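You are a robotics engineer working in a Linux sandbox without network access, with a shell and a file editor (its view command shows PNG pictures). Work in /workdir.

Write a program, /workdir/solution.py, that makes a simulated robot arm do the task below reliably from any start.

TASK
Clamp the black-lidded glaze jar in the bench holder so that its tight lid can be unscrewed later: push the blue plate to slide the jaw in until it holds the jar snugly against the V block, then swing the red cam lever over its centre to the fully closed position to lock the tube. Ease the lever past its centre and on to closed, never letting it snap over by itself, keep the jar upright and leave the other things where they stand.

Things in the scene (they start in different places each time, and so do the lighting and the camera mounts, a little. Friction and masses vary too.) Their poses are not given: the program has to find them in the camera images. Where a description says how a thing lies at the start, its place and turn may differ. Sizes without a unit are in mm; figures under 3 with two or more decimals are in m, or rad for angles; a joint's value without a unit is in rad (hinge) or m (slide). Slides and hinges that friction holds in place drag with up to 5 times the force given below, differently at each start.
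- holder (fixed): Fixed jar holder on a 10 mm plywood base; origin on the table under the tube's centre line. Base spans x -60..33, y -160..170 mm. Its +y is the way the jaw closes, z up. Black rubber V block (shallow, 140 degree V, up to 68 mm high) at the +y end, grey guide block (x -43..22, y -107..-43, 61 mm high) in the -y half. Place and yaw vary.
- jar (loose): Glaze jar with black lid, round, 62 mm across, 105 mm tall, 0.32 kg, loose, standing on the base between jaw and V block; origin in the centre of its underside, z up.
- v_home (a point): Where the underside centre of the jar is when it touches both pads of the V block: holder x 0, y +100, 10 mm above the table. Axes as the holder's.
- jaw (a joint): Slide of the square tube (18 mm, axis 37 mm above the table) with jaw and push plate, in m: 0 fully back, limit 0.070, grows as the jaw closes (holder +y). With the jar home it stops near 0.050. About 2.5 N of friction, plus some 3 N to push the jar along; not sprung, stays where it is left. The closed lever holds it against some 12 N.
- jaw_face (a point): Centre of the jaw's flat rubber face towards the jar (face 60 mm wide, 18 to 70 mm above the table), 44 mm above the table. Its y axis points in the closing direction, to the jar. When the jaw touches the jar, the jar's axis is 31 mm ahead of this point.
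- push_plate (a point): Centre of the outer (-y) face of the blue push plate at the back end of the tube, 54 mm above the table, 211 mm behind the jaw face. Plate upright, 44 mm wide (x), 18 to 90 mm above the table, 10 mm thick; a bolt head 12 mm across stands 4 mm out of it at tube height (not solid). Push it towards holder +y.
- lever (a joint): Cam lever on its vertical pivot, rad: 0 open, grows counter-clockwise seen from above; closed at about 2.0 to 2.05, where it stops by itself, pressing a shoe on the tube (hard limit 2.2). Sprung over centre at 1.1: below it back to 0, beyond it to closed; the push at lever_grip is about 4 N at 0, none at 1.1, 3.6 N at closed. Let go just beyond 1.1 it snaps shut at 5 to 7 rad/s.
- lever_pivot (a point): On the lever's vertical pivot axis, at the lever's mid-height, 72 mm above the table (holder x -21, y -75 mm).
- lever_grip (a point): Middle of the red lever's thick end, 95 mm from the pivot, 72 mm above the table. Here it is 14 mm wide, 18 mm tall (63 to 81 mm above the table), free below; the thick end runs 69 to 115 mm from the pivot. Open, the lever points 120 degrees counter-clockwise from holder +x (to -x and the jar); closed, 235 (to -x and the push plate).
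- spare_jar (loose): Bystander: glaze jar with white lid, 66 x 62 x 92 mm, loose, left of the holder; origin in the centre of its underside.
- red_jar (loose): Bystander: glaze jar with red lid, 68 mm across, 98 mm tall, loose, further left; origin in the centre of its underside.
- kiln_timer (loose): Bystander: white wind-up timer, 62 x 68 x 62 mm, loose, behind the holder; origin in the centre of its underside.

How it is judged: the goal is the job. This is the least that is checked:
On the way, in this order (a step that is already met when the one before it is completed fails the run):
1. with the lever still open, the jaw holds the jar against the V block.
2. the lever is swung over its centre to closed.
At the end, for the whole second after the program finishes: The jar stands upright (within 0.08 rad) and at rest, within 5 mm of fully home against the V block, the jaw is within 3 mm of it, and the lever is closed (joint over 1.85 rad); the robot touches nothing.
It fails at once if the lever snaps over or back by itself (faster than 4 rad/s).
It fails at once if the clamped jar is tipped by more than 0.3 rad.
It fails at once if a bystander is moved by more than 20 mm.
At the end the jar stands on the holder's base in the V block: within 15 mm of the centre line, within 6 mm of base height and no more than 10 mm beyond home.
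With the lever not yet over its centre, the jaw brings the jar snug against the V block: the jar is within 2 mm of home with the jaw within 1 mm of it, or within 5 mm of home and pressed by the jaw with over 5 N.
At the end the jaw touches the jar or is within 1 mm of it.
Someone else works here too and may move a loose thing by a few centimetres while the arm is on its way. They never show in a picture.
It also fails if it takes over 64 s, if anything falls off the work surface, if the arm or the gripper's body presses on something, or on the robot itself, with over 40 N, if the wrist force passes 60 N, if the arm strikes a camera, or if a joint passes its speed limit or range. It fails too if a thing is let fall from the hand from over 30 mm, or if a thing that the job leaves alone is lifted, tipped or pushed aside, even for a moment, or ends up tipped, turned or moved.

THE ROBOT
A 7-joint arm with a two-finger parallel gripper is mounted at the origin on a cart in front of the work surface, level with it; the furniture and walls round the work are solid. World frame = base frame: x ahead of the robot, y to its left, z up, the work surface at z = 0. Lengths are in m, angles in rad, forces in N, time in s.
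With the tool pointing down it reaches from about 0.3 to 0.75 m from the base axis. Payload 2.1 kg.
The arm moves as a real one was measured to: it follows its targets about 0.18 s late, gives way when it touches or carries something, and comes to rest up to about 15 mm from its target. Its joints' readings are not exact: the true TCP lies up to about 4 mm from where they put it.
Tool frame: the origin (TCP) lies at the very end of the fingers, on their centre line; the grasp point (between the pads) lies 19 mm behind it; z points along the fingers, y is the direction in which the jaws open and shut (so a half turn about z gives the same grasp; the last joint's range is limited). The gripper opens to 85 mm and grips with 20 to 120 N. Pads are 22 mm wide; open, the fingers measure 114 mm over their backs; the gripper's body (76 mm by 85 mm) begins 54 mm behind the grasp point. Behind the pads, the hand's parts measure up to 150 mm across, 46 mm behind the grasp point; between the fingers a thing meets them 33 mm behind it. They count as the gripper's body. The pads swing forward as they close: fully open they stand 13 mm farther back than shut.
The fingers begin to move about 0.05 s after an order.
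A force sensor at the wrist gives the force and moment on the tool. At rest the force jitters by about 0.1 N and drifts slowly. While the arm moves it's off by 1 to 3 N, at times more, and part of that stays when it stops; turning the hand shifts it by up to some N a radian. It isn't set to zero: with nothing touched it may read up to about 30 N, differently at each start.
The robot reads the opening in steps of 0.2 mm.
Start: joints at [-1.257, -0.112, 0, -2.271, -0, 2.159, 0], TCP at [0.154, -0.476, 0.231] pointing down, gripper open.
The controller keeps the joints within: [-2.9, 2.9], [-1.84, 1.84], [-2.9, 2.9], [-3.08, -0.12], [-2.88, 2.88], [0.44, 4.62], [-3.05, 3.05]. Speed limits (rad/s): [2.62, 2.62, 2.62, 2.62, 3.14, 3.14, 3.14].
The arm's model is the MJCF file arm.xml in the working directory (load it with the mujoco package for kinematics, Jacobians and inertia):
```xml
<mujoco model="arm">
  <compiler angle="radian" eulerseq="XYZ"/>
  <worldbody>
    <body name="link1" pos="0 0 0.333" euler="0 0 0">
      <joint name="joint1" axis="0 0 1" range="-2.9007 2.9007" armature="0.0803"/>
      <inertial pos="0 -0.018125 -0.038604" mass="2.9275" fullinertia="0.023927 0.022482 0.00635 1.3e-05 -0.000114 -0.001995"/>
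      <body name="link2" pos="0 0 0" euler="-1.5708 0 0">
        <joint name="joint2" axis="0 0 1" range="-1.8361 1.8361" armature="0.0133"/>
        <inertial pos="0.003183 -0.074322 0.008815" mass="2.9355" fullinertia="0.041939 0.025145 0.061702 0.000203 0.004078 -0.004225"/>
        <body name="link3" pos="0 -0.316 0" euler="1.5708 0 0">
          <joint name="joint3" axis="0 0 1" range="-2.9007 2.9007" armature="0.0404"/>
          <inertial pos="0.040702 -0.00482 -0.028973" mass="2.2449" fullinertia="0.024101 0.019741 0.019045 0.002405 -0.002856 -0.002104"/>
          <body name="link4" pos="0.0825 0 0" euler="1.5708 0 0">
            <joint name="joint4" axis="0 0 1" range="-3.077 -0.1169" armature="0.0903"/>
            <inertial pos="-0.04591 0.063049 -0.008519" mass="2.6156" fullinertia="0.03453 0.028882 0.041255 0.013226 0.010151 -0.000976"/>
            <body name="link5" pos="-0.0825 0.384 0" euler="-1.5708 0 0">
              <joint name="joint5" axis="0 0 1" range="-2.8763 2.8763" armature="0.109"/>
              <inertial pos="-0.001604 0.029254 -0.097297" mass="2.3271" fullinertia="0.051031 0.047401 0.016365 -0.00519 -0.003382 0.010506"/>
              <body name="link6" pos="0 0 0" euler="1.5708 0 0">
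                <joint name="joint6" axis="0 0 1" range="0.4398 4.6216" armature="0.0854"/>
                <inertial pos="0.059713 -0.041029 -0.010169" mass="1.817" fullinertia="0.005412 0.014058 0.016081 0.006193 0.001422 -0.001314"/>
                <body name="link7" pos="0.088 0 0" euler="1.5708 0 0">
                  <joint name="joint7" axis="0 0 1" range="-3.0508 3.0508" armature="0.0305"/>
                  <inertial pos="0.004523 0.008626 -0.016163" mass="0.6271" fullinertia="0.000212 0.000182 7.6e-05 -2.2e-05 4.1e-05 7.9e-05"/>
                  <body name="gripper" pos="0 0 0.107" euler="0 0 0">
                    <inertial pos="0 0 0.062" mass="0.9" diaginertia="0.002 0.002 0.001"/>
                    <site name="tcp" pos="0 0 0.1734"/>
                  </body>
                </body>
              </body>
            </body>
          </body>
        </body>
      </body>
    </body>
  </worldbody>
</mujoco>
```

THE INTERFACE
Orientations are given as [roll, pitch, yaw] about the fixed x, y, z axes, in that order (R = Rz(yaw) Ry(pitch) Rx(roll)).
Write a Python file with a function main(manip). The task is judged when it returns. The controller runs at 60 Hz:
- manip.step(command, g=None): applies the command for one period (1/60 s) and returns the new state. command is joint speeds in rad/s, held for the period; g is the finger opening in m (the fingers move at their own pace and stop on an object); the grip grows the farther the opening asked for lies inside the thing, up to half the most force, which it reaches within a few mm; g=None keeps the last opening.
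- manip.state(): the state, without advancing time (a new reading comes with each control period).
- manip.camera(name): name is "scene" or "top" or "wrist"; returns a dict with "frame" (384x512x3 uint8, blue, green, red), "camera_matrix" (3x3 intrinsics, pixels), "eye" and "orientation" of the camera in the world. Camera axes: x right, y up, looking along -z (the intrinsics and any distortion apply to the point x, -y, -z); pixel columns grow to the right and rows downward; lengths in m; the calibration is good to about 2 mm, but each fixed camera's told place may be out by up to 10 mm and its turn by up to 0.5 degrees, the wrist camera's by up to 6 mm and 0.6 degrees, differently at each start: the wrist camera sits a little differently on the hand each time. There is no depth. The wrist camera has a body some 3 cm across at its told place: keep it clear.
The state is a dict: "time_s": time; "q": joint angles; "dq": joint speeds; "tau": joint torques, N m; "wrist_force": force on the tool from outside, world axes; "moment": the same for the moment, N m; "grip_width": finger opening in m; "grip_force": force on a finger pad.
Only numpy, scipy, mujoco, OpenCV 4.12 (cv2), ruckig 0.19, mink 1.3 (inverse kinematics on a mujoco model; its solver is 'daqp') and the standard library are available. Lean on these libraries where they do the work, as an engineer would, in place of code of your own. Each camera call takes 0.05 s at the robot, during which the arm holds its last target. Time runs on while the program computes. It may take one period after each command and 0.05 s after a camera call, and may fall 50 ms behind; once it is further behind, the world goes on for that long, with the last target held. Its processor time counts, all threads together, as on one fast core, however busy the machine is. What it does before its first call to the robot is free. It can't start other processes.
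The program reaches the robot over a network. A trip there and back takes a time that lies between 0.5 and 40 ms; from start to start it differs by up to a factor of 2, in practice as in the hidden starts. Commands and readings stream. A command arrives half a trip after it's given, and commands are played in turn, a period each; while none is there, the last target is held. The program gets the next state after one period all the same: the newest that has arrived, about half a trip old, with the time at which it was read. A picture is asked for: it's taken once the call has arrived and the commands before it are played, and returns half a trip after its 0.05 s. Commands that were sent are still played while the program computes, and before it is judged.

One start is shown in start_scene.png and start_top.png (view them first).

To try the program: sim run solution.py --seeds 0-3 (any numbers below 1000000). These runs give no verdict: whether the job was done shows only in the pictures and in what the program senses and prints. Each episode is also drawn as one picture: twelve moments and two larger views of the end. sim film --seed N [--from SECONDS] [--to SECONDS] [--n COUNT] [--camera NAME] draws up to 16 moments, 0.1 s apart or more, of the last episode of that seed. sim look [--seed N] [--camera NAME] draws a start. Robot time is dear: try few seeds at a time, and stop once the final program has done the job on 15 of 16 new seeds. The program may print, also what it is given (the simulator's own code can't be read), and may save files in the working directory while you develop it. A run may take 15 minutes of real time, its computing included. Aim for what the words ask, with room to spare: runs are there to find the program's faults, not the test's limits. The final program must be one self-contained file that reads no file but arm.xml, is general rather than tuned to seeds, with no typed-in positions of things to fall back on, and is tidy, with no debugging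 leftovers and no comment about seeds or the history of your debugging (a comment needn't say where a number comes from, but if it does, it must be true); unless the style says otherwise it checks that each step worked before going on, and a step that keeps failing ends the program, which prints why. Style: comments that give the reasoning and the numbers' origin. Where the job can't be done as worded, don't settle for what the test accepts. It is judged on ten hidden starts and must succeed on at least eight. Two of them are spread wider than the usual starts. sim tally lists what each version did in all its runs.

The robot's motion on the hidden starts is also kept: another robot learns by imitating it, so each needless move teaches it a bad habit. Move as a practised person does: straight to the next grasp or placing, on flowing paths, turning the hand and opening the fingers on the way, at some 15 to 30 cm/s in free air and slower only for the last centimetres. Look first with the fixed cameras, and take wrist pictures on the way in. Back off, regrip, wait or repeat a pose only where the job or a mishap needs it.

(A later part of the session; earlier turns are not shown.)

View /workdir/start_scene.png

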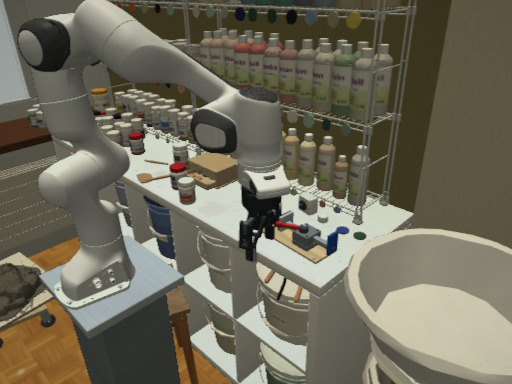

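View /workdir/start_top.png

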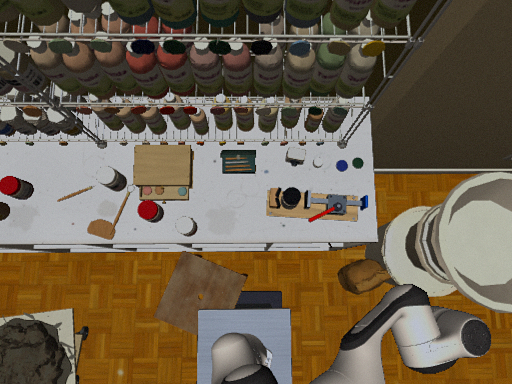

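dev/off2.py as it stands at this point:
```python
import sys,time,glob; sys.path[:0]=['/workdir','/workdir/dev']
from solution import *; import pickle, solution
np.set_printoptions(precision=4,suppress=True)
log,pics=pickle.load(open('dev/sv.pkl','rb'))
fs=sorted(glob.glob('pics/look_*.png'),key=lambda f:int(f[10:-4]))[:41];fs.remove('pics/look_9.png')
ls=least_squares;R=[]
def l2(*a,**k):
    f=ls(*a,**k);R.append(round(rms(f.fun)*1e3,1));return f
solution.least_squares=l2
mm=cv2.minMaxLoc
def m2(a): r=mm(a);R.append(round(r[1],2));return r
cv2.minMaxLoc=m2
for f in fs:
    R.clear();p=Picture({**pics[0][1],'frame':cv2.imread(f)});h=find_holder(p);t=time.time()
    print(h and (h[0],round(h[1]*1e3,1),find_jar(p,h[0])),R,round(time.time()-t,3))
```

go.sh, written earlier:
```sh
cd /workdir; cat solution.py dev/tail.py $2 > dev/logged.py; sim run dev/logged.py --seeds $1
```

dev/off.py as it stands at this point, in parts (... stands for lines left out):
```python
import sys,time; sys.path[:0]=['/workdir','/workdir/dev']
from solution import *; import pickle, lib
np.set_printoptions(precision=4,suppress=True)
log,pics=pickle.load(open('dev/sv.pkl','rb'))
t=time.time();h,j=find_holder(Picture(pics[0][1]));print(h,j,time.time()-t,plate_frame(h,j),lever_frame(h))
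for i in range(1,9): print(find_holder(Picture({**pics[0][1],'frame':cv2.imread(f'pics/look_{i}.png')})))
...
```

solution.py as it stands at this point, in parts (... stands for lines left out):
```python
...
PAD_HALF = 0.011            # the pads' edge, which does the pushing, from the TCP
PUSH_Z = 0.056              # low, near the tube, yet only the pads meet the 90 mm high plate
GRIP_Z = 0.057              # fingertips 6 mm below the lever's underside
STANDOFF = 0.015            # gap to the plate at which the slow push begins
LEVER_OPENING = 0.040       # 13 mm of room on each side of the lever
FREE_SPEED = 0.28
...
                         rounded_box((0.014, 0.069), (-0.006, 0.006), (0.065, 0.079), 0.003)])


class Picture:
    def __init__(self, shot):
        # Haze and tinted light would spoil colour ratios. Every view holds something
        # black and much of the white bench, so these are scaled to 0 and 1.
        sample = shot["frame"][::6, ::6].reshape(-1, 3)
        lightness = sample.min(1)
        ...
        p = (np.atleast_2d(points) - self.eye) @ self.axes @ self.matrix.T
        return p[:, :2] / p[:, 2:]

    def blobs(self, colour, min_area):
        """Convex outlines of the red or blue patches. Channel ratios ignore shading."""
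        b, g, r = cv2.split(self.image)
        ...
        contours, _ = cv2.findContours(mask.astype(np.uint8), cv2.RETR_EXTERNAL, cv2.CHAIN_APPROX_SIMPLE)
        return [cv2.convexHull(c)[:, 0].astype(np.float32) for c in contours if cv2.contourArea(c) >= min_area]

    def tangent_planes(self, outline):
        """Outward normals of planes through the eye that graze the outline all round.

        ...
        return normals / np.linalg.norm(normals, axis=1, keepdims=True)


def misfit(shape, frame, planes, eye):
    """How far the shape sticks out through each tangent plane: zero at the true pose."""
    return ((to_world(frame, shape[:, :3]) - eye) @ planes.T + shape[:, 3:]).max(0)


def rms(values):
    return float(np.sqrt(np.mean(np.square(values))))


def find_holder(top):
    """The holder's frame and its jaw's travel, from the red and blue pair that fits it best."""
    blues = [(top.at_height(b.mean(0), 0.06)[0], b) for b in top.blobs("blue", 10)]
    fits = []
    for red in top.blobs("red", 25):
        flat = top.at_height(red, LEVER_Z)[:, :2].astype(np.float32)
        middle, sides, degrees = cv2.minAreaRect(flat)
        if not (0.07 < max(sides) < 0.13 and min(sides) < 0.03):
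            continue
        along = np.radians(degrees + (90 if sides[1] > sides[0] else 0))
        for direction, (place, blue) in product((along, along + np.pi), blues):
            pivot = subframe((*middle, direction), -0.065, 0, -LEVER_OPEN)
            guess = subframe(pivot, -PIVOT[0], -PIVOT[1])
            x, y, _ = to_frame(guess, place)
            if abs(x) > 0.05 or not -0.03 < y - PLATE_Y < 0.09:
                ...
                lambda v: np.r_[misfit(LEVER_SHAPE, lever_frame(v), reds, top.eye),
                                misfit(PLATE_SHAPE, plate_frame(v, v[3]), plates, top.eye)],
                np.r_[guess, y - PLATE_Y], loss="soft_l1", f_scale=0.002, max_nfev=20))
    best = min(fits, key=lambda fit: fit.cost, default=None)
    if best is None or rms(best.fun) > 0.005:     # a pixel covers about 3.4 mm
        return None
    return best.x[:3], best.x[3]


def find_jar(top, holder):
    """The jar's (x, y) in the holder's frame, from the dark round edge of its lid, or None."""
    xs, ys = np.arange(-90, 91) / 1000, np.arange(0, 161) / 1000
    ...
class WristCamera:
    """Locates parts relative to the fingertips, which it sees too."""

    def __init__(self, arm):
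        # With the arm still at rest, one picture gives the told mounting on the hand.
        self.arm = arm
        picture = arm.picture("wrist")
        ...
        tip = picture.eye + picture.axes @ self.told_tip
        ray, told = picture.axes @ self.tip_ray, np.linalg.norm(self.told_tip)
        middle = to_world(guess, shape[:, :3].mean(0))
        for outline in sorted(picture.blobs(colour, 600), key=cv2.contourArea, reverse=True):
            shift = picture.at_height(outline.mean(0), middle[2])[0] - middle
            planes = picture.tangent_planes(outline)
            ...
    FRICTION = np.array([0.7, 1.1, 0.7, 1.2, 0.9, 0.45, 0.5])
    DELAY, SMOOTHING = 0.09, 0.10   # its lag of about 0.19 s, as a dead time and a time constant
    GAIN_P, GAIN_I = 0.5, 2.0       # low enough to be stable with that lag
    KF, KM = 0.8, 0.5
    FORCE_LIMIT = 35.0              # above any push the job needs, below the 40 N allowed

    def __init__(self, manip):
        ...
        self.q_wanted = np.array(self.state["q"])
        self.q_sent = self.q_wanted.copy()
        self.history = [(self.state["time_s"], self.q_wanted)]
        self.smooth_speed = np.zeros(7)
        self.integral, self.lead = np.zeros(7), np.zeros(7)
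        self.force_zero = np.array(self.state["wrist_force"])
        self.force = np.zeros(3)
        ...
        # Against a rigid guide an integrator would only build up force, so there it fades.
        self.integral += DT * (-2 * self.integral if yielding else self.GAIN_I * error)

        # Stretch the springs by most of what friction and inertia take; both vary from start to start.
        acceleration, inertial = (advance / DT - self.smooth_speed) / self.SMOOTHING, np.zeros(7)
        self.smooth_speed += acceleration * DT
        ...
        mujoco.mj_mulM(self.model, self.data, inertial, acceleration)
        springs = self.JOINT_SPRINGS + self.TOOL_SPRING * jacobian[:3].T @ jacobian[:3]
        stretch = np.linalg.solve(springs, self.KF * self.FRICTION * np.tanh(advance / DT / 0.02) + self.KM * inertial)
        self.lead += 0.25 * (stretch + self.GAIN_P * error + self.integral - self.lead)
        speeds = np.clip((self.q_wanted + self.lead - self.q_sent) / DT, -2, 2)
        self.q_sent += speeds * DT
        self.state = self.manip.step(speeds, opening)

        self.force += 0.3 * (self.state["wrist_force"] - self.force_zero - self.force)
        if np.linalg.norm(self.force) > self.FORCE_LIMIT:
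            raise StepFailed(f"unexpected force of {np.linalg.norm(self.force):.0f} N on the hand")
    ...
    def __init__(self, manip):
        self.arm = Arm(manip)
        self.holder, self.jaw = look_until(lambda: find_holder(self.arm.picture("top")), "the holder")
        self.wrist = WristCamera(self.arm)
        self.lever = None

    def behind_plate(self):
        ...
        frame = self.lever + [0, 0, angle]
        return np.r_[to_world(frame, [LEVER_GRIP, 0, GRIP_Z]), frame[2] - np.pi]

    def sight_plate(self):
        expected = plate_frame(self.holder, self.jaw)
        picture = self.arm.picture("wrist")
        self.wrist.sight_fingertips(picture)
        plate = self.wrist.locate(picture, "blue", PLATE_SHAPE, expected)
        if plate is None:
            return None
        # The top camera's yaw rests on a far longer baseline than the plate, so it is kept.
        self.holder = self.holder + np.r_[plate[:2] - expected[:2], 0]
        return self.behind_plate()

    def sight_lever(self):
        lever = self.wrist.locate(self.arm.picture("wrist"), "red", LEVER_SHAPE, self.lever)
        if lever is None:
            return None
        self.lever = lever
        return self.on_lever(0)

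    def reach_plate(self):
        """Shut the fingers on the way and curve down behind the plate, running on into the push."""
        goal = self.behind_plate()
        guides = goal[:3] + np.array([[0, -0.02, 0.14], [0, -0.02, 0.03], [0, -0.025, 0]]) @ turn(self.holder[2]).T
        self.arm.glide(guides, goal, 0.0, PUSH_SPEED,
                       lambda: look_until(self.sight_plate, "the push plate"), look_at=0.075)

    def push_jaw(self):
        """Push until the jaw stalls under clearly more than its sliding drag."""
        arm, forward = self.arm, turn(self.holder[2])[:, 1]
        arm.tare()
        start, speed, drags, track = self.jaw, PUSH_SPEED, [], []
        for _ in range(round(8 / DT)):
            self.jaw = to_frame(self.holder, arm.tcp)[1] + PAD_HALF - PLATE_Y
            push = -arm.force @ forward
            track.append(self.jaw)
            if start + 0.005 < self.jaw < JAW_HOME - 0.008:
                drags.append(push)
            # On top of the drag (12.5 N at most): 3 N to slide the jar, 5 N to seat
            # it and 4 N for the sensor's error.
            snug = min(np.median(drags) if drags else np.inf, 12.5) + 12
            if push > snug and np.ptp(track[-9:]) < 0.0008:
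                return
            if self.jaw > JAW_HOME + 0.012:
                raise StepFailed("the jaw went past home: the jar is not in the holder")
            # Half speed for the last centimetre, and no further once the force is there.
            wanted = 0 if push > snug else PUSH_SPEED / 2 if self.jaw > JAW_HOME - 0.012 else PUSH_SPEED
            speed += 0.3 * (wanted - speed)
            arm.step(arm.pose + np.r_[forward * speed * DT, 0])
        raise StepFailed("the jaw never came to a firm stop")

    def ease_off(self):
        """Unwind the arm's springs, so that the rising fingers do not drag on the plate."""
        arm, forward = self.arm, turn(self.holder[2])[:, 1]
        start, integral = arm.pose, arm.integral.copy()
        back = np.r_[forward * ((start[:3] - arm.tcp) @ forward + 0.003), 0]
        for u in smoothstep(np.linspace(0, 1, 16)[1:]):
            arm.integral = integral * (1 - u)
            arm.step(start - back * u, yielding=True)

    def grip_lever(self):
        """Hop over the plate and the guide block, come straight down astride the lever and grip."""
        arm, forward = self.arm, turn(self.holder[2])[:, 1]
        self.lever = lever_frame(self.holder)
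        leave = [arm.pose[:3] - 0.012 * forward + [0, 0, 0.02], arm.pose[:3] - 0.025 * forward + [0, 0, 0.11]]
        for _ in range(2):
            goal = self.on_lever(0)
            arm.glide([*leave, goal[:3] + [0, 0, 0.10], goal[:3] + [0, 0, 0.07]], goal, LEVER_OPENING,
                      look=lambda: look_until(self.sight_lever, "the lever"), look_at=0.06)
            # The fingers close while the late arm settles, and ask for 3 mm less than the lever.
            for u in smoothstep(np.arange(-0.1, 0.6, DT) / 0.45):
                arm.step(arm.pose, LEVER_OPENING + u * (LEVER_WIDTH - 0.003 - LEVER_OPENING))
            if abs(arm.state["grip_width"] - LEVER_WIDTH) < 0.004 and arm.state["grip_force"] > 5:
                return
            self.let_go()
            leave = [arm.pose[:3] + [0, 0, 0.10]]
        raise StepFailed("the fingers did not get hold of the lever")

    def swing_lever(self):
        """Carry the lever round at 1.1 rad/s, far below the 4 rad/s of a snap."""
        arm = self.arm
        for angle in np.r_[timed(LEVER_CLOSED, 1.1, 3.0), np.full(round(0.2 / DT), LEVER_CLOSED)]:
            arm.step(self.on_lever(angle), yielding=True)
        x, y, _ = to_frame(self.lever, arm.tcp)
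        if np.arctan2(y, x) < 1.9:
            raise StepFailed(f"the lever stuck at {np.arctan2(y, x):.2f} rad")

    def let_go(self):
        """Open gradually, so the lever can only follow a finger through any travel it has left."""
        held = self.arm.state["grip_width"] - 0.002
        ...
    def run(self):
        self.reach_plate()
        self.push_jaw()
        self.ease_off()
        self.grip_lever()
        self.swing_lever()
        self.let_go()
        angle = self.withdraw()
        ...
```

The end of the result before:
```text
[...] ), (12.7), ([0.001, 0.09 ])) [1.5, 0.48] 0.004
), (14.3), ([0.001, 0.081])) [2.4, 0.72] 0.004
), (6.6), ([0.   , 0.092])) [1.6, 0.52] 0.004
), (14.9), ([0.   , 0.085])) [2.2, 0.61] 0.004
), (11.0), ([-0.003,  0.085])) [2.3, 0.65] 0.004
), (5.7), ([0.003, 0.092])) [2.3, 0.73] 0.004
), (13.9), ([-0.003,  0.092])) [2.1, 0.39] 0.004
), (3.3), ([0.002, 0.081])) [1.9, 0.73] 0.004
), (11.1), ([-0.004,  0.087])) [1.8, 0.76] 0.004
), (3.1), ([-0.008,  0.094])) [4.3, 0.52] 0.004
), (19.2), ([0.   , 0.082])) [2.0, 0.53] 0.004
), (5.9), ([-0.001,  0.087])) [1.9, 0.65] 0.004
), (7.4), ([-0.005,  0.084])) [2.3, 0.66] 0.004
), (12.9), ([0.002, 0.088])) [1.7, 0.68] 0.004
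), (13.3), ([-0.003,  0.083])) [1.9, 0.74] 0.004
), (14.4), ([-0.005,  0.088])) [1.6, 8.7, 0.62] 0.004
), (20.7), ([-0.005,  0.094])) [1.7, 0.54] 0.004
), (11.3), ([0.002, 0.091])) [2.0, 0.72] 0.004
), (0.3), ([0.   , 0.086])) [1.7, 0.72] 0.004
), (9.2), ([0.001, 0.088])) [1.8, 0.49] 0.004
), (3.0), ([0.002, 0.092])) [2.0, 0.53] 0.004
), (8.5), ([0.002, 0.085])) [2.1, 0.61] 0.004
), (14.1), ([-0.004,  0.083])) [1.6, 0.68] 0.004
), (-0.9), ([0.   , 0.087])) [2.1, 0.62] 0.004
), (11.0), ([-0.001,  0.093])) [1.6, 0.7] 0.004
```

```bash
cd /workdir; cat > dev/ed.py <<'E'
s=open('/workdir/solution.py').read()
def rep(a,b):
    global s
    assert s.count(a)==1,a
    s=s.replace(a,b)
def between(a,b,new):
    global s
    i=s.index(a);j=s.index(b,i);s=s[:i]+new+s[j:]
def save(): open('/workdir/solution.py','w').write(s)
E
cd dev; python3 - <<'E'
from ed import *
rep("        self.smooth_speed = np.zeros(7)\n","")
rep("    KF, KM = 0.8, 0.5\n","")
between('        # Stretch the springs','        self.lead +=','''        # Stretch the springs by most of what friction takes; it varies from start to start.
        springs = self.JOINT_SPRINGS + self.TOOL_SPRING * jacobian[:3].T @ jacobian[:3]
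        stretch = np.linalg.solve(springs, 0.8 * self.FRICTION * np.tanh(advance / DT / 0.02))
''')
between("    DELAY, SM","    FORCE_LIMIT","""    DELAY, SMOOTHING = 0.1, 0.1     # its 0.18 s lag and the network's, as dead time and time constant
    GAIN_P, GAIN_I = 0.5, 0.8       # low enough not to overshoot with that lag
""")
save()
E
cd ..; python3 - <<'E'
import sys; sys.path[:0]=['/workdir']
from solution import *; import pickle
log,pics=pickle.load(open('dev/sv.pkl','rb'));o=[]
for n in (12,26,23,7):
    p=Picture({**pics[0][1],'frame':cv2.imread(f'pics/look_{n}.png')})
    im=cv2.resize(np.clip(p.image[175:235,270:380]*220,0,255).astype('u1'),None,fx=8,fy=8,interpolation=cv2.INTER_NEAREST)
    for b in p.blobs('red',1)+p.blobs('blue',1): cv2.polylines(im,[((b-[270,175])*8+4).astype(np.int32)],True,(0,255,0))
    o.append(im)
cv2.imwrite('dev/a.png',np.vstack([np.hstack(o[:2]),np.hstack(o[2:])]))
E
```

View /workdir/dev/a.png

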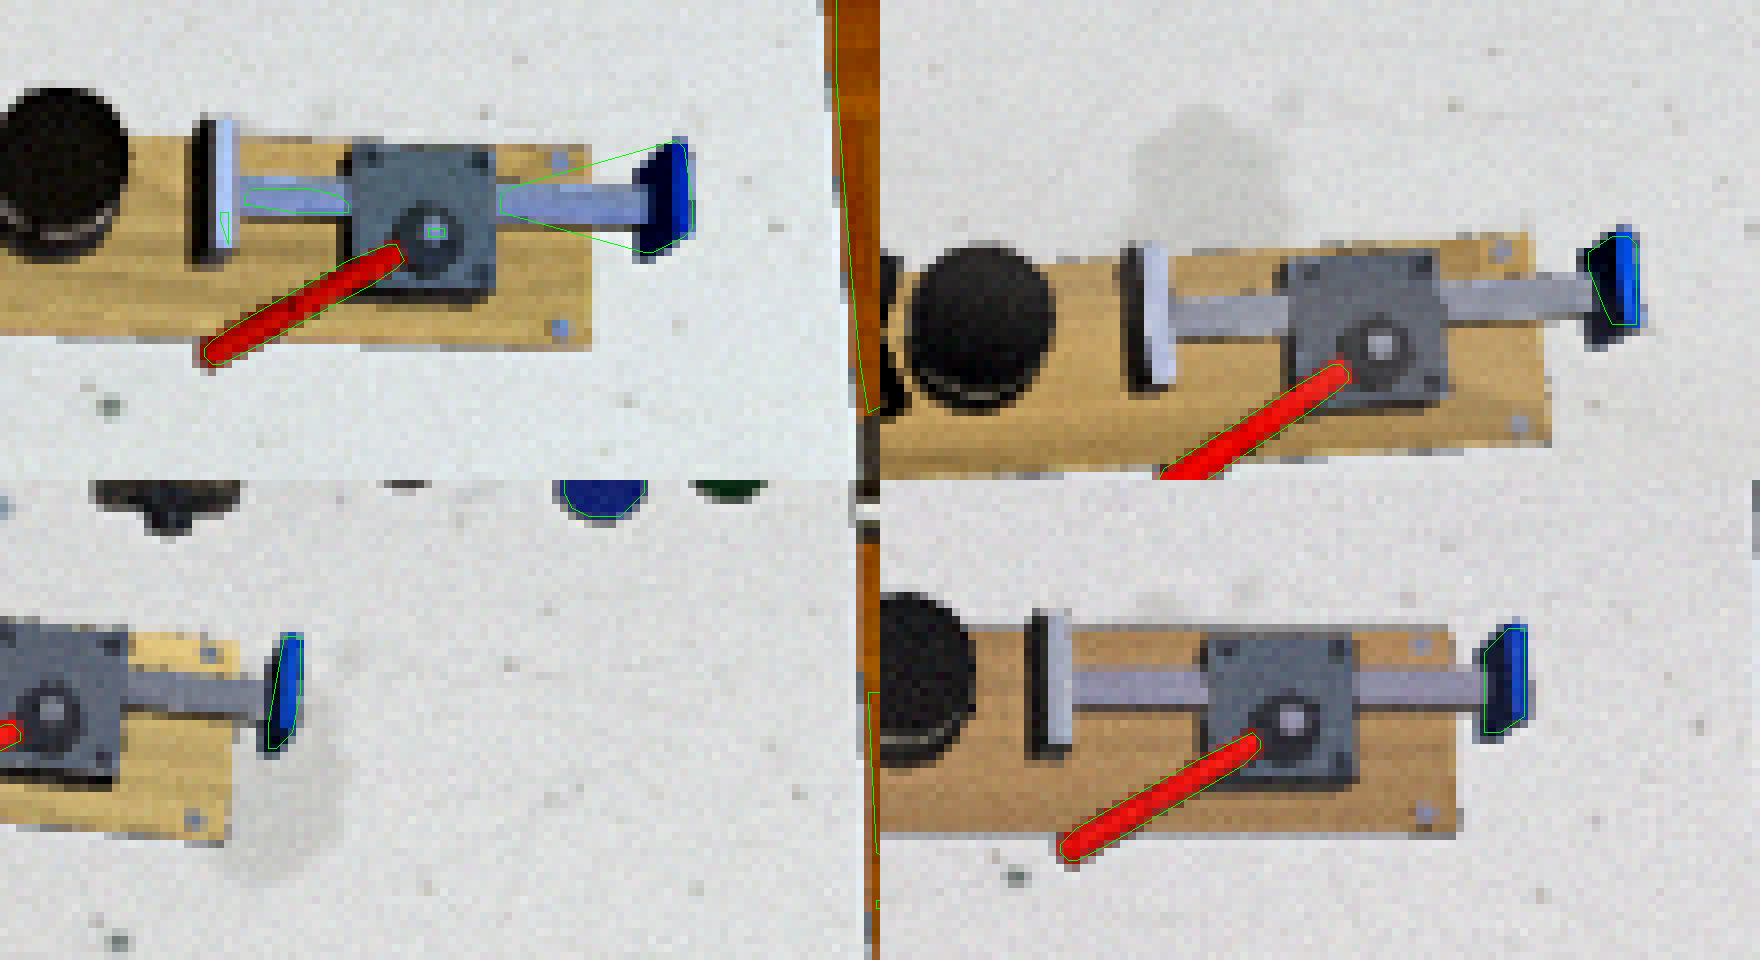

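```bash
cd /workdir/dev; python3 - <<'E'
from ed import *
between('    def blobs(','    def tangent_planes','''    def blobs(self, colour, ratio, min_area):
        """Convex outlines of the patches where red or blue outshines its opposite by the ratio."""
        b, g, r = cv2.split(self.image)
        if colour == "red":
            mask = r > ratio * np.maximum(g, b) + 0.05
        else:
            mask = (b > ratio * r + 0.04) & (b > 1.2 * g + 0.03)
        contours, _ = cv2.findContours(mask.astype(np.uint8), cv2.RETR_EXTERNAL, cv2.CHAIN_APPROX_SIMPLE)
        return [cv2.convexHull(c)[:, 0].astype(np.float32) for c in contours if cv2.contourArea(c) >= min_area]

''')
rep('''

class Picture:''','''# Colour ratios to try in turn: the usual, stricter (bluish glints on steel), looser (glare on paint).
RATIOS = (1.9, 2.7, 1.45)


class Picture:''')
between('def misfit','def rms','''def misfit(shape, frame, planes, eye):
    """How far the shape sticks out through each tangent plane: zero at the true pose.

    Shaded sides may be too dark to show their colour, so an outline anywhere between
    that of the lit top and that of the whole shape costs little.
    """
    beyond = (to_world(frame, shape[:, :3]) - eye) @ planes.T + shape[:, 3:]
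    whole, top = beyond.max(0), beyond[shape[:, 2] > shape[:, 2].mean()].max(0)
    return 0.3 * whole + 0.7 * np.clip(0, top, whole)


''')
between('def find_holder','    fits = []','''def find_holder(top):
    """The holder's frame and its jaw's travel, or None."""
    for ratio in RATIOS:
        best = min(holder_fits(top, ratio), key=lambda fit: fit.cost, default=None)
        if best is not None and rms(best.fun) < 0.003:     # a pixel covers about 3.4 mm
            return best.x[:3], best.x[3]
    return None


def holder_fits(top, ratio):
    """Fit (x, y, yaw, jaw) to each lever-sized red patch that has a blue one where the plate belongs."""
    blues = [(top.at_height(b.mean(0), 0.06)[0], b) for b in top.blobs("blue", ratio, 10)]
''')
rep('top.blobs("red", 25)','top.blobs("red", ratio, 25)')
between('    best = min(fits','def find_jar','    return fits\n\n\n')
rep('''        for outline in sorted(picture.blobs(colour, 600), key=cv2.contourArea, reverse=True):''','''        for outline in (blob for ratio in RATIOS for blob in picture.blobs(colour, ratio, 600)):''')
rep("STANDOFF = 0.015 ","STANDOFF = 0.018 ")
between('    def sight_plate','    def swing_lever','''    def sight_plate(self):
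        """Correct the holder's place. If the picture fails, the top camera's estimate stands:
        the plate is wide enough for it."""
        expected = plate_frame(self.holder, self.jaw)
        picture = self.arm.picture("wrist")
        self.wrist.sight_fingertips(picture)
        plate = self.wrist.locate(picture, "blue", PLATE_SHAPE, expected)
        if plate is None:
            print("The wrist camera missed the plate; going by the top camera.")
        else:
            # The top camera's yaw rests on a far longer baseline than the plate, so it is kept.
            self.holder = self.holder + np.r_[plate[:2] - expected[:2], 0]
        return self.behind_plate()

    def sight_lever(self):
        """Correct the lever's frame. If the picture fails, the grip's width will show a miss."""
        lever = self.wrist.locate(self.arm.picture("wrist"), "red", LEVER_SHAPE, self.lever)
        if lever is None:
            print("The wrist camera missed the lever; going by the holder's place.")
        else:
            self.lever = lever
        return self.on_lever(0)

    def reach_plate(self):
        """Shut the fingers on the way and curve down behind the plate, running on into the push.

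        The curve passes the plate's top about 3 cm behind it, more than the top camera's error.
        """
        goal = self.behind_plate()
        offsets = np.array([[0, 0, 0.15], [0, -0.01, 0.08], [0, -0.015, 0.02], [0, -0.015, 0]])
        guides = goal[:3] + offsets @ turn(self.holder[2]).T
        self.arm.glide(guides, goal, 0.0, PUSH_SPEED, look=self.sight_plate, look_at=0.07)

    def push_jaw(self):
        """Push until the jaw stalls under clearly more than its sliding drag."""
        arm, forward = self.arm, turn(self.holder[2])[:, 1]
        arm.tare()
        start, speed, drags, track = self.jaw, PUSH_SPEED, [], []
        for _ in range(round(8 / DT)):
            self.jaw = to_frame(self.holder, arm.tcp)[1] + PAD_HALF - PLATE_Y
            push = -arm.force @ forward
            track.append(self.jaw)
            if start + 0.005 < self.jaw < JAW_HOME - 0.008:
                drags.append(push)
            # On top of the drag (2.5 to 12.5 N): 3 N to slide the jar, 5 N to seat
            # it and 3 N for the sensor's error.
            snug = np.clip(np.median(drags) if drags else np.inf, 2.5, 12.5) + 11
            if push > snug and np.ptp(track[-9:]) < 0.0008:
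                return
            if self.jaw > JAW_HOME + 0.04:
                raise StepFailed("the fingers missed the push plate")
            speed += 0.3 * ((0 if push > snug else PUSH_SPEED) - speed)
            arm.step(arm.pose + np.r_[forward * speed * DT, 0], yielding=True)
        raise StepFailed("the jaw never came to a firm stop")

    def ease_off(self):
        """Unwind the arm's springs, so that the rising fingers do not drag on the plate."""
        arm, forward = self.arm, turn(self.holder[2])[:, 1]
        start = arm.pose
        back = np.r_[forward * ((start[:3] - arm.tcp) @ forward + 0.008), 0]
        for u in smoothstep(np.linspace(0, 1, 16)[1:]):
            arm.step(start - back * u, yielding=True)

    def check_jar_home(self):
        jar = find_jar(self.arm.picture("top"), self.top_holder)
        print(jar)

    def grip_lever(self):
        """Hop over the plate and the guide block, come straight down astride the lever and grip."""
        arm, forward = self.arm, turn(self.holder[2])[:, 1]
        self.lever = lever_frame(self.holder)
        leave = [arm.pose[:3] - 0.005 * forward + [0, 0, 0.03], arm.pose[:3] - 0.025 * forward + [0, 0, 0.10]]
        for _ in range(2):
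            goal = self.on_lever(0)
            arm.glide([*leave, goal[:3] + [0, 0, 0.10], goal[:3] + [0, 0, 0.07]], goal, LEVER_OPENING,
                      look=self.sight_lever, look_at=0.06)
            # The fingers close while the late arm settles, and ask for 3 mm less than the lever.
            for u in smoothstep(np.arange(-0.05, 0.55, DT) / 0.45):
                arm.step(arm.pose, LEVER_OPENING + u * (LEVER_WIDTH - 0.003 - LEVER_OPENING))
            if abs(arm.state["grip_width"] - LEVER_WIDTH) < 0.004 and arm.state["grip_force"] > 5:
                return
            self.let_go()
            leave = [arm.pose[:3] + [0, 0, 0.10]]
        raise StepFailed("the fingers did not get hold of the lever")

''')
rep("        self.wrist = WristCamera(self.arm)\n","        self.top_holder = self.holder     # as the top camera has it; its errors cancel against this frame\n        self.wrist = WristCamera(self.arm)\n")
rep("        self.ease_off()\n","        self.ease_off()\n        self.check_jar_home()\n")
between("    FORCE_LIMIT =","\n\n    def __init__","    FORCE_LIMIT = 42.0              # above any push the job needs, well below the wrist's 60 N")
save()
E
cd ..; python3 dev/off2.py | sed 's/np.float64//; s/array//g' | cut -c30- | paste - -; python3 dev/off.py | tail -11;  sh dev/go.sh 1-6 | grep -v drawn; python3 dev/an.py 6 9
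```

View /workdir/dev/a.png

```text
), (-1.0), ([0.001, 0.089])) [1.0, 0.62] 0.009	), (9.6), ([-0.003,  0.091])) [0.8, 0.74] 0.004
), (6.7), ([-0.004,  0.083])) [1.5, 0.62] 0.004	), (11.1), ([-0.004,  0.091])) [1.0, 0.63] 0.004
), (10.9), ([-0.004,  0.095])) [0.8, 0.57] 0.004	), (9.5), ([-0.004,  0.082])) [1.4, 0.76] 0.004
), (18.8), ([-0.004,  0.089])) [1.5, 0.5] 0.004	), (3.7), ([0.003, 0.092])) [0.9, 0.67] 0.004
), (9.8), ([-0.002,  0.084])) [1.4, 0.71] 0.004	), (5.7), ([0.001, 0.082])) [1.5, 0.72] 0.004
), (12.7), ([-0.001,  0.087])) [1.8, 0.63] 0.004	), (9.6), ([-0.003,  0.093])) [0.8, 8.8, 0.73] 0.004
), (13.4), ([-0.005,  0.091])) [1.7, 0.54] 0.004	), (13.2), ([-0.003,  0.094])) [1.1, 0.47] 0.004
), (2.5), ([0.002, 0.09 ])) [1.1, 0.75] 0.004	), (14.7), ([0.  , 0.09])) [1.0, 0.48] 0.005
), (16.7), ([0.   , 0.082])) [1.5, 0.72] 0.004	), (9.6), ([0.   , 0.092])) [1.1, 0.52] 0.004
), (16.8), ([-0.002,  0.086])) [1.9, 0.61] 0.004	), (13.7), ([-0.003,  0.086])) [1.7, 0.65] 0.004
), (7.7), ([0.002, 0.092])) [1.4, 0.73] 0.004	), (15.9), ([-0.004,  0.093])) [1.7, 0.39] 0.004
), (5.9), ([0.001, 0.081])) [1.5, 0.73] 0.004	), (12.1), ([-0.005,  0.088])) [1.4, 0.76] 0.004
), (5.9), ([-0.008,  0.094])) [2.4, 0.53] 0.004	), (21.2), ([-0.002,  0.082])) [1.5, 0.53] 0.004
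), (9.6), ([-0.002,  0.088])) [1.2, 0.65] 0.004	), (10.5), ([-0.007,  0.085])) [1.8, 0.67] 0.004
), (15.0), ([0.002, 0.089])) [0.9, 0.68] 0.004	), (15.2), ([-0.003,  0.083])) [1.2, 0.74] 0.004
), (16.9), ([-0.005,  0.088])) [1.3, 0.62] 0.004	), (22.8), ([-0.005,  0.094])) [1.2, 0.54] 0.004
), (14.1), ([0.001, 0.092])) [1.3, 0.72] 0.005	), (2.2), ([0.   , 0.086])) [1.1, 0.72] 0.004
), (11.6), ([0.001, 0.089])) [1.4, 0.49] 0.004	), (6.3), ([0.001, 0.092])) [1.5, 0.53] 0.004
), (10.2), ([0.001, 0.085])) [1.6, 0.61] 0.004	), (16.2), ([-0.005,  0.084])) [1.1, 0.68] 0.004
), (2.1), ([-0.001,  0.088])) [1.4, 0.62] 0.004	), (12.2), ([-0.002,  0.093])) [1.2, 0.7] 0.004
  fit [ 0.5122 -0.2115 -0.1026  0.0027] 0.0002617623095902201 5
0.008617162704467773
  fit [ 0.513  -0.2111 -0.1002  0.0021] 0.0001883654361594265 5
0.011101961135864258
  fit [ 0.5136 -0.211  -0.1015  0.0014] 0.00014896133680777337 5
0.009807825088500977
  fit [ 0.5127 -0.2112 -0.1026  0.0023] 0.0002053568954579295 5
0.010325193405151367
  fit [ 0.5014 -0.0926  1.9985  0.0005] 0.00030253627323678775 4
  fit [ 0.5011 -0.0933  1.9963  0.0026] 0.00021087557903974277 5
  fit [ 0.5002 -0.0936  1.9853  0.0025] 0.00032140908335898387 5
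seed 1: ran (13.64 s)
  peaks (forces smoothed over 0.04 s; joint_speed as a share of its limit): {'wrist_N': 26.04, 'joint_speed': 0.41}
  printed:
    [-0.002  0.095]
    Jar clamped: jaw at 49.7 mm, lever at 1.99 rad.
    tip corr mm [-2.9  4.7 -0.5]
    r86820
seed 2: ran (13.48 s)
  peaks (forces smoothed over 0.04 s; joint_speed as a share of its limit): {'wrist_N': 27.02, 'joint_speed': 0.47}
  printed:
    [-0.001  0.103]
    Jar clamped: jaw at 47.9 mm, lever at 1.98 rad.
    tip corr mm [ 2.   5.7 -1.1]
    r65312
seed 3: ran (13.3 s)
  peaks (forces smoothed over 0.04 s; joint_speed as a share of its limit): {'wrist_N': 19.23, 'joint_speed': 0.44}
  printed:
    [-0.001  0.104]
    Jar clamped: jaw at 49.2 mm, lever at 1.99 rad.
    tip corr mm [ 1.7  2.9 -0.6]
    r50183
seed 4: ran (13.35 s)
  peaks (forces smoothed over 0.04 s; joint_speed as a share of its limit): {'wrist_N': 19.08, 'joint_speed': 0.44}
  printed:
    [-0.005  0.104]
    Jar clamped: jaw at 54.1 mm, lever at 1.99 rad.
    tip corr mm [ 1. -1.  0.]
    r91444
seed 5: ran (13.61 s)
  peaks (forces smoothed over 0.04 s; joint_speed as a share of its limit): {'wrist_N': 25.72, 'joint_speed': 0.44}
  printed:
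    [-0.004  0.099]
    Jar clamped: jaw at 48.7 mm, lever at 1.99 rad.
    tip corr mm [ 2.7 -2.9  0.1]
    r36309
seed 6: ran (13.33 s)
  peaks (forces smoothed over 0.04 s; joint_speed as a share of its limit): {'wrist_N': 27.15, 'joint_speed': 0.44}
  printed:
    [-0.001  0.097]
    Jar clamped: jaw at 49.8 mm, lever at 1.98 rad.
    tip corr mm [ 3.5  3.9 -0.9]
    r56857
6 run
== r86820.pkl __init__@0.1 sight_plate@2.3 reach_plate@2.9 push_jaw@4.8 ease_off@5.0 check_jar_home@5.1 sight_lever@6.3 grip_lever@7.6 swing_lever@10.4 let_go@10.8 withdraw@11.9
 holder [554.4 -88.6 192.5] 11.6 jar [[-2.0, 89.0], [-2.0, 95.0], [-2.0, 95.0]]
 maxF sight_plate:2 reach_plate:2 push_jaw:22 ease_off:25 sight_lever:15 grip_lever:5 swing_lever:9 let_go:5 withdraw:7
== r50183.pkl __init__@0.1 sight_plate@2.1 reach_plate@2.7 push_jaw@4.4 ease_off@4.7 check_jar_home@4.8 sight_lever@6.0 grip_lever@7.3 swing_lever@10.0 let_go@10.4 withdraw@11.5
 holder [527.8 -89.1  84. ] 8.9 jar [[-3.0, 92.0], [-1.0, 104.0], [-1.0, 104.0]]
 maxF sight_plate:2 reach_plate:2 push_jaw:15 ease_off:19 sight_lever:11 grip_lever:5 swing_lever:11 let_go:5 withdraw:3
== r91444.pkl __init__@0.1 sight_plate@2.1 reach_plate@2.6 push_jaw@4.5 ease_off@4.7 check_jar_home@4.8 sight_lever@6.0 grip_lever@7.3 swing_lever@10.1 let_go@10.5 withdraw@11.6
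 holder [ 560.7 -105.   -96.1] 12.2 jar [[-4.0, 95.0], [-5.0, 104.0], [-5.0, 104.0]]
 maxF sight_plate:2 reach_plate:2 push_jaw:15 ease_off:18 sight_lever:10 grip_lever:5 swing_lever:8 let_go:5 withdraw:4
== r65312.pkl __init__@0.1 sight_plate@2.0 reach_plate@2.6 push_jaw@4.6 ease_off@4.9 check_jar_home@5.0 sight_lever@6.2 grip_lever@7.5 swing_lever@10.2 let_go@10.6 withdraw@11.7
 holder [505.9 -34.1 -77.7] 3.3 jar [[-3.0, 85.0], [-1.0, 103.0], [-2.0, 102.0]]
 maxF sight_plate:2 reach_plate:1 push_jaw:23 ease_off:27 sight_lever:16 grip_lever:7 swing_lever:8 let_go:6 withdraw:3
== r56857.pkl __init__@0.1 sight_plate@2.0 reach_plate@2.5 push_jaw@4.4 ease_off@4.7 check_jar_home@4.8 sight_lever@6.0 grip_lever@7.3 swing_lever@10.0 let_go@10.4 withdraw@11.5
 holder [ 519.3 -178.9   19.2] 16.0 jar [[-3.0, 90.0], [-1.0, 97.0], [-1.0, 97.0]]
 maxF sight_plate:3 reach_plate:2 push_jaw:22 ease_off:27 sight_lever:18 grip_lever:5 swing_lever:9 let_go:8 withdraw:5
== r36309.pkl __init__@0.1 sight_plate@2.1 reach_plate@2.7 push_jaw@4.8 ease_off@5.0 check_jar_home@5.1 sight_lever@6.3 grip_lever@7.6 swing_lever@10.3 let_go@10.7 withdraw@11.8
 holder [563.9 -83.6 -23.2] 6.1 jar [[-3.0, 84.0], [-4.0, 99.0], [-4.0, 99.0]]
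 maxF sight_plate:2 reach_plate:2 push_jaw:22 ease_off:26 sight_lever:14 grip_lever:5 swing_lever:9 let_go:7 withdraw:3
0.14 [-400.3 -401.8  232.2] v1 e [ 0. -0.  0.] [-0.1 -0.  -0. ] F [0. 0. 0.] 85.5 0
0.29 [-400.3 -401.8  232.2] v0 e [ 0. -0.  0.] [-0.1 -0.  -0. ] F [ 0.  -0.1  0. ] 72.0 0
0.44 [-398.6 -401.2  232.2] v33 e [ 0.4 -0.   0.1] [-0.1 -0.  -0.4] F [-0.5  0.   0.2] 50.2 0
0.59 [-388.9 -396.9  231.4] v116 e [ 0.  -0.4 -0. ] [-0.   0.1 -0.7] F [-1.  -0.6 -0.1] 27.0 0
0.74 [-366.  -385.7  229.3] v223 e [ 0.7  0.4 -0.5] [ 0.1  0.2 -0.7] F [-0.8 -1.1 -0. ] 3.5 0
0.89 [-330.6 -369.2  227.5] v286 e [2.7 1.3 0.6] [ 0.1  0.1 -0.5] F [ 0.2  0.3 -1. ] 0.0 0
1.04 [-292.2 -349.6  223.4] v290 e [3.5 3.5 0.3] [-0.1  0.2  0. ] F [-1.5  0.9  1.3] 0.0 0
1.19 [-254.2 -329.8  218.1] v283 e [ 3.7  6.  -0.3] [-0.2  0.2  0.6] F [-0.9  0.6  1.8] 0.0 0
1.34 [-217.3 -312.   212.7] v265 e [3.  6.6 0.1] [-0.1  0.   0.8] F [-0.7  1.3  0.1] 0.0 0
1.49 [-181.7 -296.4  206.1] v264 e [1.  5.4 0.6] [-0.2  0.   0.7] F [ 0.9 -0.7 -0.1] 0.0 0
1.64 [-145.7 -280.5  197.1] v275 e [-0.3  4.7  0.5] [-0.2  0.1  0.6] F [ 0.6  0.7 -0.4] 0.0 0
1.79 [-109.5 -264.2  185.3] v276 e [-1.   4.9  0.2] [-0.2  0.1  0.6] F [-0.2 -0.7  0.9] 0.0 0
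1.94 [ -74.4 -249.2  170. ] v271 e [-1.8  4.8  0.2] [-0.2  0.1  0.5] F [0.5 0.1 0.4] 0.0 0
2.15 [ -32.9 -233.5  138.8] v250 e [ 7.2  7.1 -9.9] [-0.1  0.1 -0. ] F [1.6 0.2 1.9] 0.0 0
2.30 [ -15.4 -227.8  114. ] v170 e [ 1.3  4.4 -9.1] [ 0.3  0.2 -0.3] F [ 0.8  0.3 -0. ] 0.0 0
2.45 [  -5.4 -227.5   92.8] v148 e [-2.1  0.5 -4.3] [ 0.3  0.2 -0.4] F [-0.1 -1.2 -0. ] 0.0 0
2.60 [   1.7 -225.4   72.9] v135 e [-2.5 -0.2 -2.3] [ 0.2  0.2 -0.4] F [ 1.2 -0.8  0.4] 0.0 0
2.75 [   5.5 -218.7   56.7] v93 e [-1.5  2.  -3.6] [ 0.3  0.2 -0.2] F [-0.1  0.1 -0.2] 0.0 0
2.90 [   9.1 -211.4   53.1] v45 e [ 2.   1.5 -2.9] [ 0.4  0.  -0.3] F [-0.3 -0.1 -0.7] 0.0 0
3.05 [  10.9 -205.5   54.4] v42 e [ 3.8 -0.1 -1.6] [ 0.3 -0.  -0.4] F [ 0.4 -0.6  0. ] 0.0 0
3.20 [  10.  -198.1   54.9] v55 e [ 2.8 -0.2 -1.1] [ 0.2  0.  -0.4] F [-0.2 -0.8  0.3] 0.0 0
3.35 [   9.8 -195.2   54.9] v1 e [ 2.6 -4.8 -1.1] [-0.1 -0.2 -0.4] F [-0.1 -5.6 -0.8] -0.0 4
3.50 [   9.9 -195.1   55. ] v1 e [  2.5 -12.2  -1. ] [-0.4 -0.5 -0.6] F [ 0.4 -9.3 -2.4] -0.0 5
3.65 [  10.  -193.    55.1] v37 e [  2.4 -17.6  -0.9] [-0.5 -0.7 -0.7] F [  0.8 -11.1  -2.7] -0.0 5
3.80 [   9.8 -184.8   55. ] v67 e [  2.2 -16.9  -1. ] [-0.5 -0.5 -0.7] F [  1.2 -11.4  -2.6] -0.0 5
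3.95 [   9.5 -175.    55. ] v60 e [  2.1 -14.6  -1. ] [-0.6 -0.4 -0.6] F [  0.8 -11.2  -3. ] -0.0 5
4.10 [   9.4 -167.1   55. ] v45 e [  1.9 -14.2  -1. ] [-0.5 -0.4 -0.6] F [  1.4 -10.8  -2.4] -0.0 5
4.25 [   9.3 -161.5   55. ] v38 e [  1.8 -16.   -1. ] [-0.6 -0.5 -0.6] F [  1.2 -11.5  -2.5] -0.0 6
4.40 [   9.2 -154.9   55. ] v49 e [  1.7 -17.   -1. ] [-0.6 -0.5 -0.7] F [  1.4 -11.8  -2.2] -0.0 6
4.55 [   9.2 -152.7   55.1] v2 e [  1.6 -22.3  -0.9] [-0.9 -0.6 -0.7] F [  1.3 -15.8  -3.8] -0.0 9
4.70 [   9.4 -152.5   55.1] v1 e [  1.5 -29.6  -0.9] [-1.2 -0.8 -0.8] F [  1.7 -19.6  -4.6] -0.0 11
4.85 [   9.4 -152.3   55.2] v1 e [  1.5 -36.9  -0.8] [-1.5 -0.9 -0.9] F [  1.7 -24.5  -5.8] -0.0 13
5.00 [   9.2 -153.3   55.2] v1 e [  1.2 -37.6  -0.8] [-1.5 -0.8 -0.8] F [  2.9 -16.2  -4.6] -0.0 5
5.22 [   8.3 -153.6   55.5] v14 e [ 1.2  1.6 -0.5] [-0.8 -0.1 -0.2] F [ 1.6 -2.5 -0.5] 9.5 0
5.37 [   5.8 -155.7   55.6] v34 e [-1.2  4.8 -1. ] [-0.5  0.2 -0.2] F [ 0.   0.5 -0.7] 32.0 0
5.52 [   5.7 -161.6   62.3] v86 e [-1.3  0.2 -2.4] [-0.1  0.  -0. ] F [-0.1  0.2 -1.4] 40.0 0
5.67 [   5.4 -161.9   81.5] v186 e [ 0.4 -1.  -4.3] [ 0.1 -0.1  0.3] F [-0.7 -0.9 -2. ] 40.0 0
5.82 [   4.7 -144.   111.2] v280 e [ 8.6 -1.5 -1.5] [ 0.2 -0.4  0.4] F [ 0.2 -1.6  0.9] 40.0 0
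5.97 [  -4.6 -105.6  133.4] v329 e [13.3  2.2  3.6] [ 0.2 -0.6  0.2] F [-1.  -1.6  2.3] 40.0 0
6.12 [-25.9 -61.9 138.5] v309 e [6.9 7.7 2.8] [ 0.1  0.2 -0. ] F [-0.2 -0.4  1. ] 40.0 0
6.33 [-50.4 -16.1 125.7] v222 e [-4.  17.5 -5.6] [-0.3  0.4  0.6] F [-1.6  0.3  0.4] 40.0 0
6.47 [-60.8   1.1 110.4] v119 e [-4.8  7.8 -6.2] [-0.1  0.5 -0.2] F [-0.7  0.8 -0.9] 40.0 0
6.62 [-66.3   5.3  95.6] v115 e [-5.1 -0.9  0.7] [-0.1  0.3  0.1] F [-0.8  0.1 -0.2] 40.0 0
6.78 [-69.2   7.1  77.7] v123 e [-4.8 -2.8  1.7] [-0.1  0.2  0.1] F [-1.5 -0.9  0.4] 40.0 0
6.92 [-70.1   9.8  62.2] v83 e [-4.  -1.  -1.3] [0.2 0.3 0. ] F [-0.8  0.3 -1.2] 40.0 0
7.08 [-70.4  11.3  54.8] v16 e [-4.3  0.5 -2.8] [0.5 0.4 0. ] F [-0.7  0.  -0.8] 40.0 0
7.22 [-70.3  11.4  54.7] v0 e [-4.2  0.6 -2.3] [0.5 0.4 0. ] F [-1.  -0.3 -0. ] 36.0 0
7.38 [-70.2  11.4  54.7] v2 e [-4.1  0.6 -2.3] [0.5 0.4 0. ] F [-1.  -0.3 -0.1] 23.0 0
7.53 [-67.6  13.   55.5] v7 e [-1.5  2.2 -1.5] [ 0.5 -0.1  0.2] F [ 2.5 -0.7 -4.1] 13.0 60
7.67 [-67.6  13.   55.5] v0 e [-1.5  2.1 -1.5] [ 0.5 -0.1  0.2] F [-0.3  0.6 -2.2] 13.0 60
7.83 [-67.6  13.   55.5] v0 e [-1.5  2.1 -1.5] [ 0.5 -0.1  0.2] F [-0.5  0.7 -2.1] 13.0 60
7.97 [-68.1  12.7  55.4] v19 e [-0.4  2.7 -1.6] [ 0.5 -0.1 -0.1] F [-1.1  0.1 -0.8] 13.0 61
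8.12 [-74.    8.8  55.4] v70 e [-0.1  2.9 -1.6] [ 0.3  0.2 -0.5] F [-1.4  0.8  0.8] 13.0 60
8.28 [-84.3   0.3  55.3] v103 e [-0.1  3.  -1.7] [ 0.1  0.4 -0.9] F [-2.6  2.4  1.2] 13.0 61
8.43 [-95.  -11.6  55.3] v110 e [-0.6  2.8 -1.7] [-0.1  0.4 -1.2] F [-3.4  2.3  1. ] 13.0 61
8.57 [-104.   -25.6   55.3] v113 e [-1.3  2.1 -1.7] [-0.2  0.4 -1. ] F [-3.3  2.4  1.2] 13.0 60
8.72 [-110.5  -41.1   55.2] v113 e [-1.9  1.  -1.8] [-0.2  0.5 -0.6] F [-5.3  0.4  3.1] 13.0 61
8.88 [-114.6  -57.4   55.6] v106 e [-2.4  0.  -1.4] [-0.1  0.5 -0.5] F [-2.2 -0.6 -1. ] 13.0 59
9.03 [-115.5  -73.7   55.5] v109 e [-2.4 -0.7 -1.5] [-0.2  0.4 -0.4] F [-1.6 -2.7 -3.1] 13.0 60
9.18 [-113.8  -89.9   55.5] v108 e [-2.3 -1.4 -1.5] [-0.3  0.1 -0.4] F [-1.9 -3.2 -2.6] 13.0 60
9.32 [-109.5 -105.6   55.6] v109 e [-2.1 -2.  -1.4] [-0.4 -0.  -0.4] F [-0.8 -4.7 -4.4] 13.0 59
9.47 [-102.7 -120.4   55.6] v108 e [-1.8 -2.6 -1.4] [-0.4 -0.1 -0.4] F [-0.3 -4.7 -5.5] 13.0 59
9.62 [ -94.  -133.3   55.7] v97 e [-1.6 -2.9 -1.3] [-0.5 -0.1 -0.6] F [ 0.1 -6.7 -4.3] 13.0 59
9.78 [ -85.1 -143.    55.8] v77 e [-1.1 -3.4 -1.2] [-0.5 -0.2 -0.5] F [ 1.4 -6.8 -4. ] 13.0 59
9.93 [ -77.8 -149.5   55.9] v49 e [-0.7 -3.8 -1.1] [-0.5 -0.2 -0.4] F [ 0.1 -6.4 -3.4] 13.0 60
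10.07 [ -73.3 -152.9   55.9] v29 e [-1.1 -3.6 -1.1] [-0.4 -0.1 -0.6] F [-0.5 -6.7 -2.8] 13.0 60
10.22 [ -71.5 -154.2   56. ] v2 e [-1.6 -3.4 -1. ] [-0.4 -0.1 -1. ] F [-0.8 -6.1 -2.3] 13.0 60
10.38 [ -71.5 -154.2   56. ] v1 e [-1.9 -3.2 -1. ] [-0.4 -0.1 -1.1] F [-0.8 -5.8 -2.5] 13.0 60
10.53 [ -71.5 -153.9   55.9] v20 e [-1.8 -2.9 -1.1] [-0.4 -0.1 -1.1] F [-1.4 -4.7 -2.6] 15.8 0
10.68 [ -69.  -149.6   57. ] v31 e [ 0.7  1.3 -0. ] [-0.3 -0.2 -0.7] F [-1.1 -2.2 -0.4] 30.8 0
10.82 [ -68.2 -148.3   57.3] v1 e [1.5 2.6 0.3] [-0.2 -0.3 -0.5] F [-0.9 -2.2 -0.1] 40.0 0
10.97 [ -68.5 -148.6   57.3] v8 e [1.2 2.3 0.2] [-0.2 -0.2 -0.4] F [-1.1 -2.4 -0. ] 40.0 0
11.12 [ -69.4 -148.5   59.4] v41 e [ 0.4  2.5 -2.3] [ 0.1 -0.2 -0. ] F [-0.8 -2.1 -0.5] 40.0 0
11.28 [ -68.5 -148.7   72.8] v144 e [ 1.3  2.2 -5.5] [ 0.6 -0.2 -0.1] F [-1.2 -2.  -1.7] 40.0 0
11.43 [ -65.2 -151.3   98.7] v186 e [ 4.5 -0.4 -2.3] [ 0.4 -0.4 -0.3] F [-1.2 -2.2 -0.7] 40.0 0
11.57 [ -64.9 -152.   122.7] v125 e [ 4.8 -1.2  3.1] [-0.1 -0.3 -0.2] F [-1.2 -2.6  0.5] 40.0 0
11.72 [ -66.5 -150.9  135.4] v49 e [ 3.2 -0.   4. ] [-0.4 -0.1 -0. ] F [-1.  -2.4  1. ] 40.0 0
```

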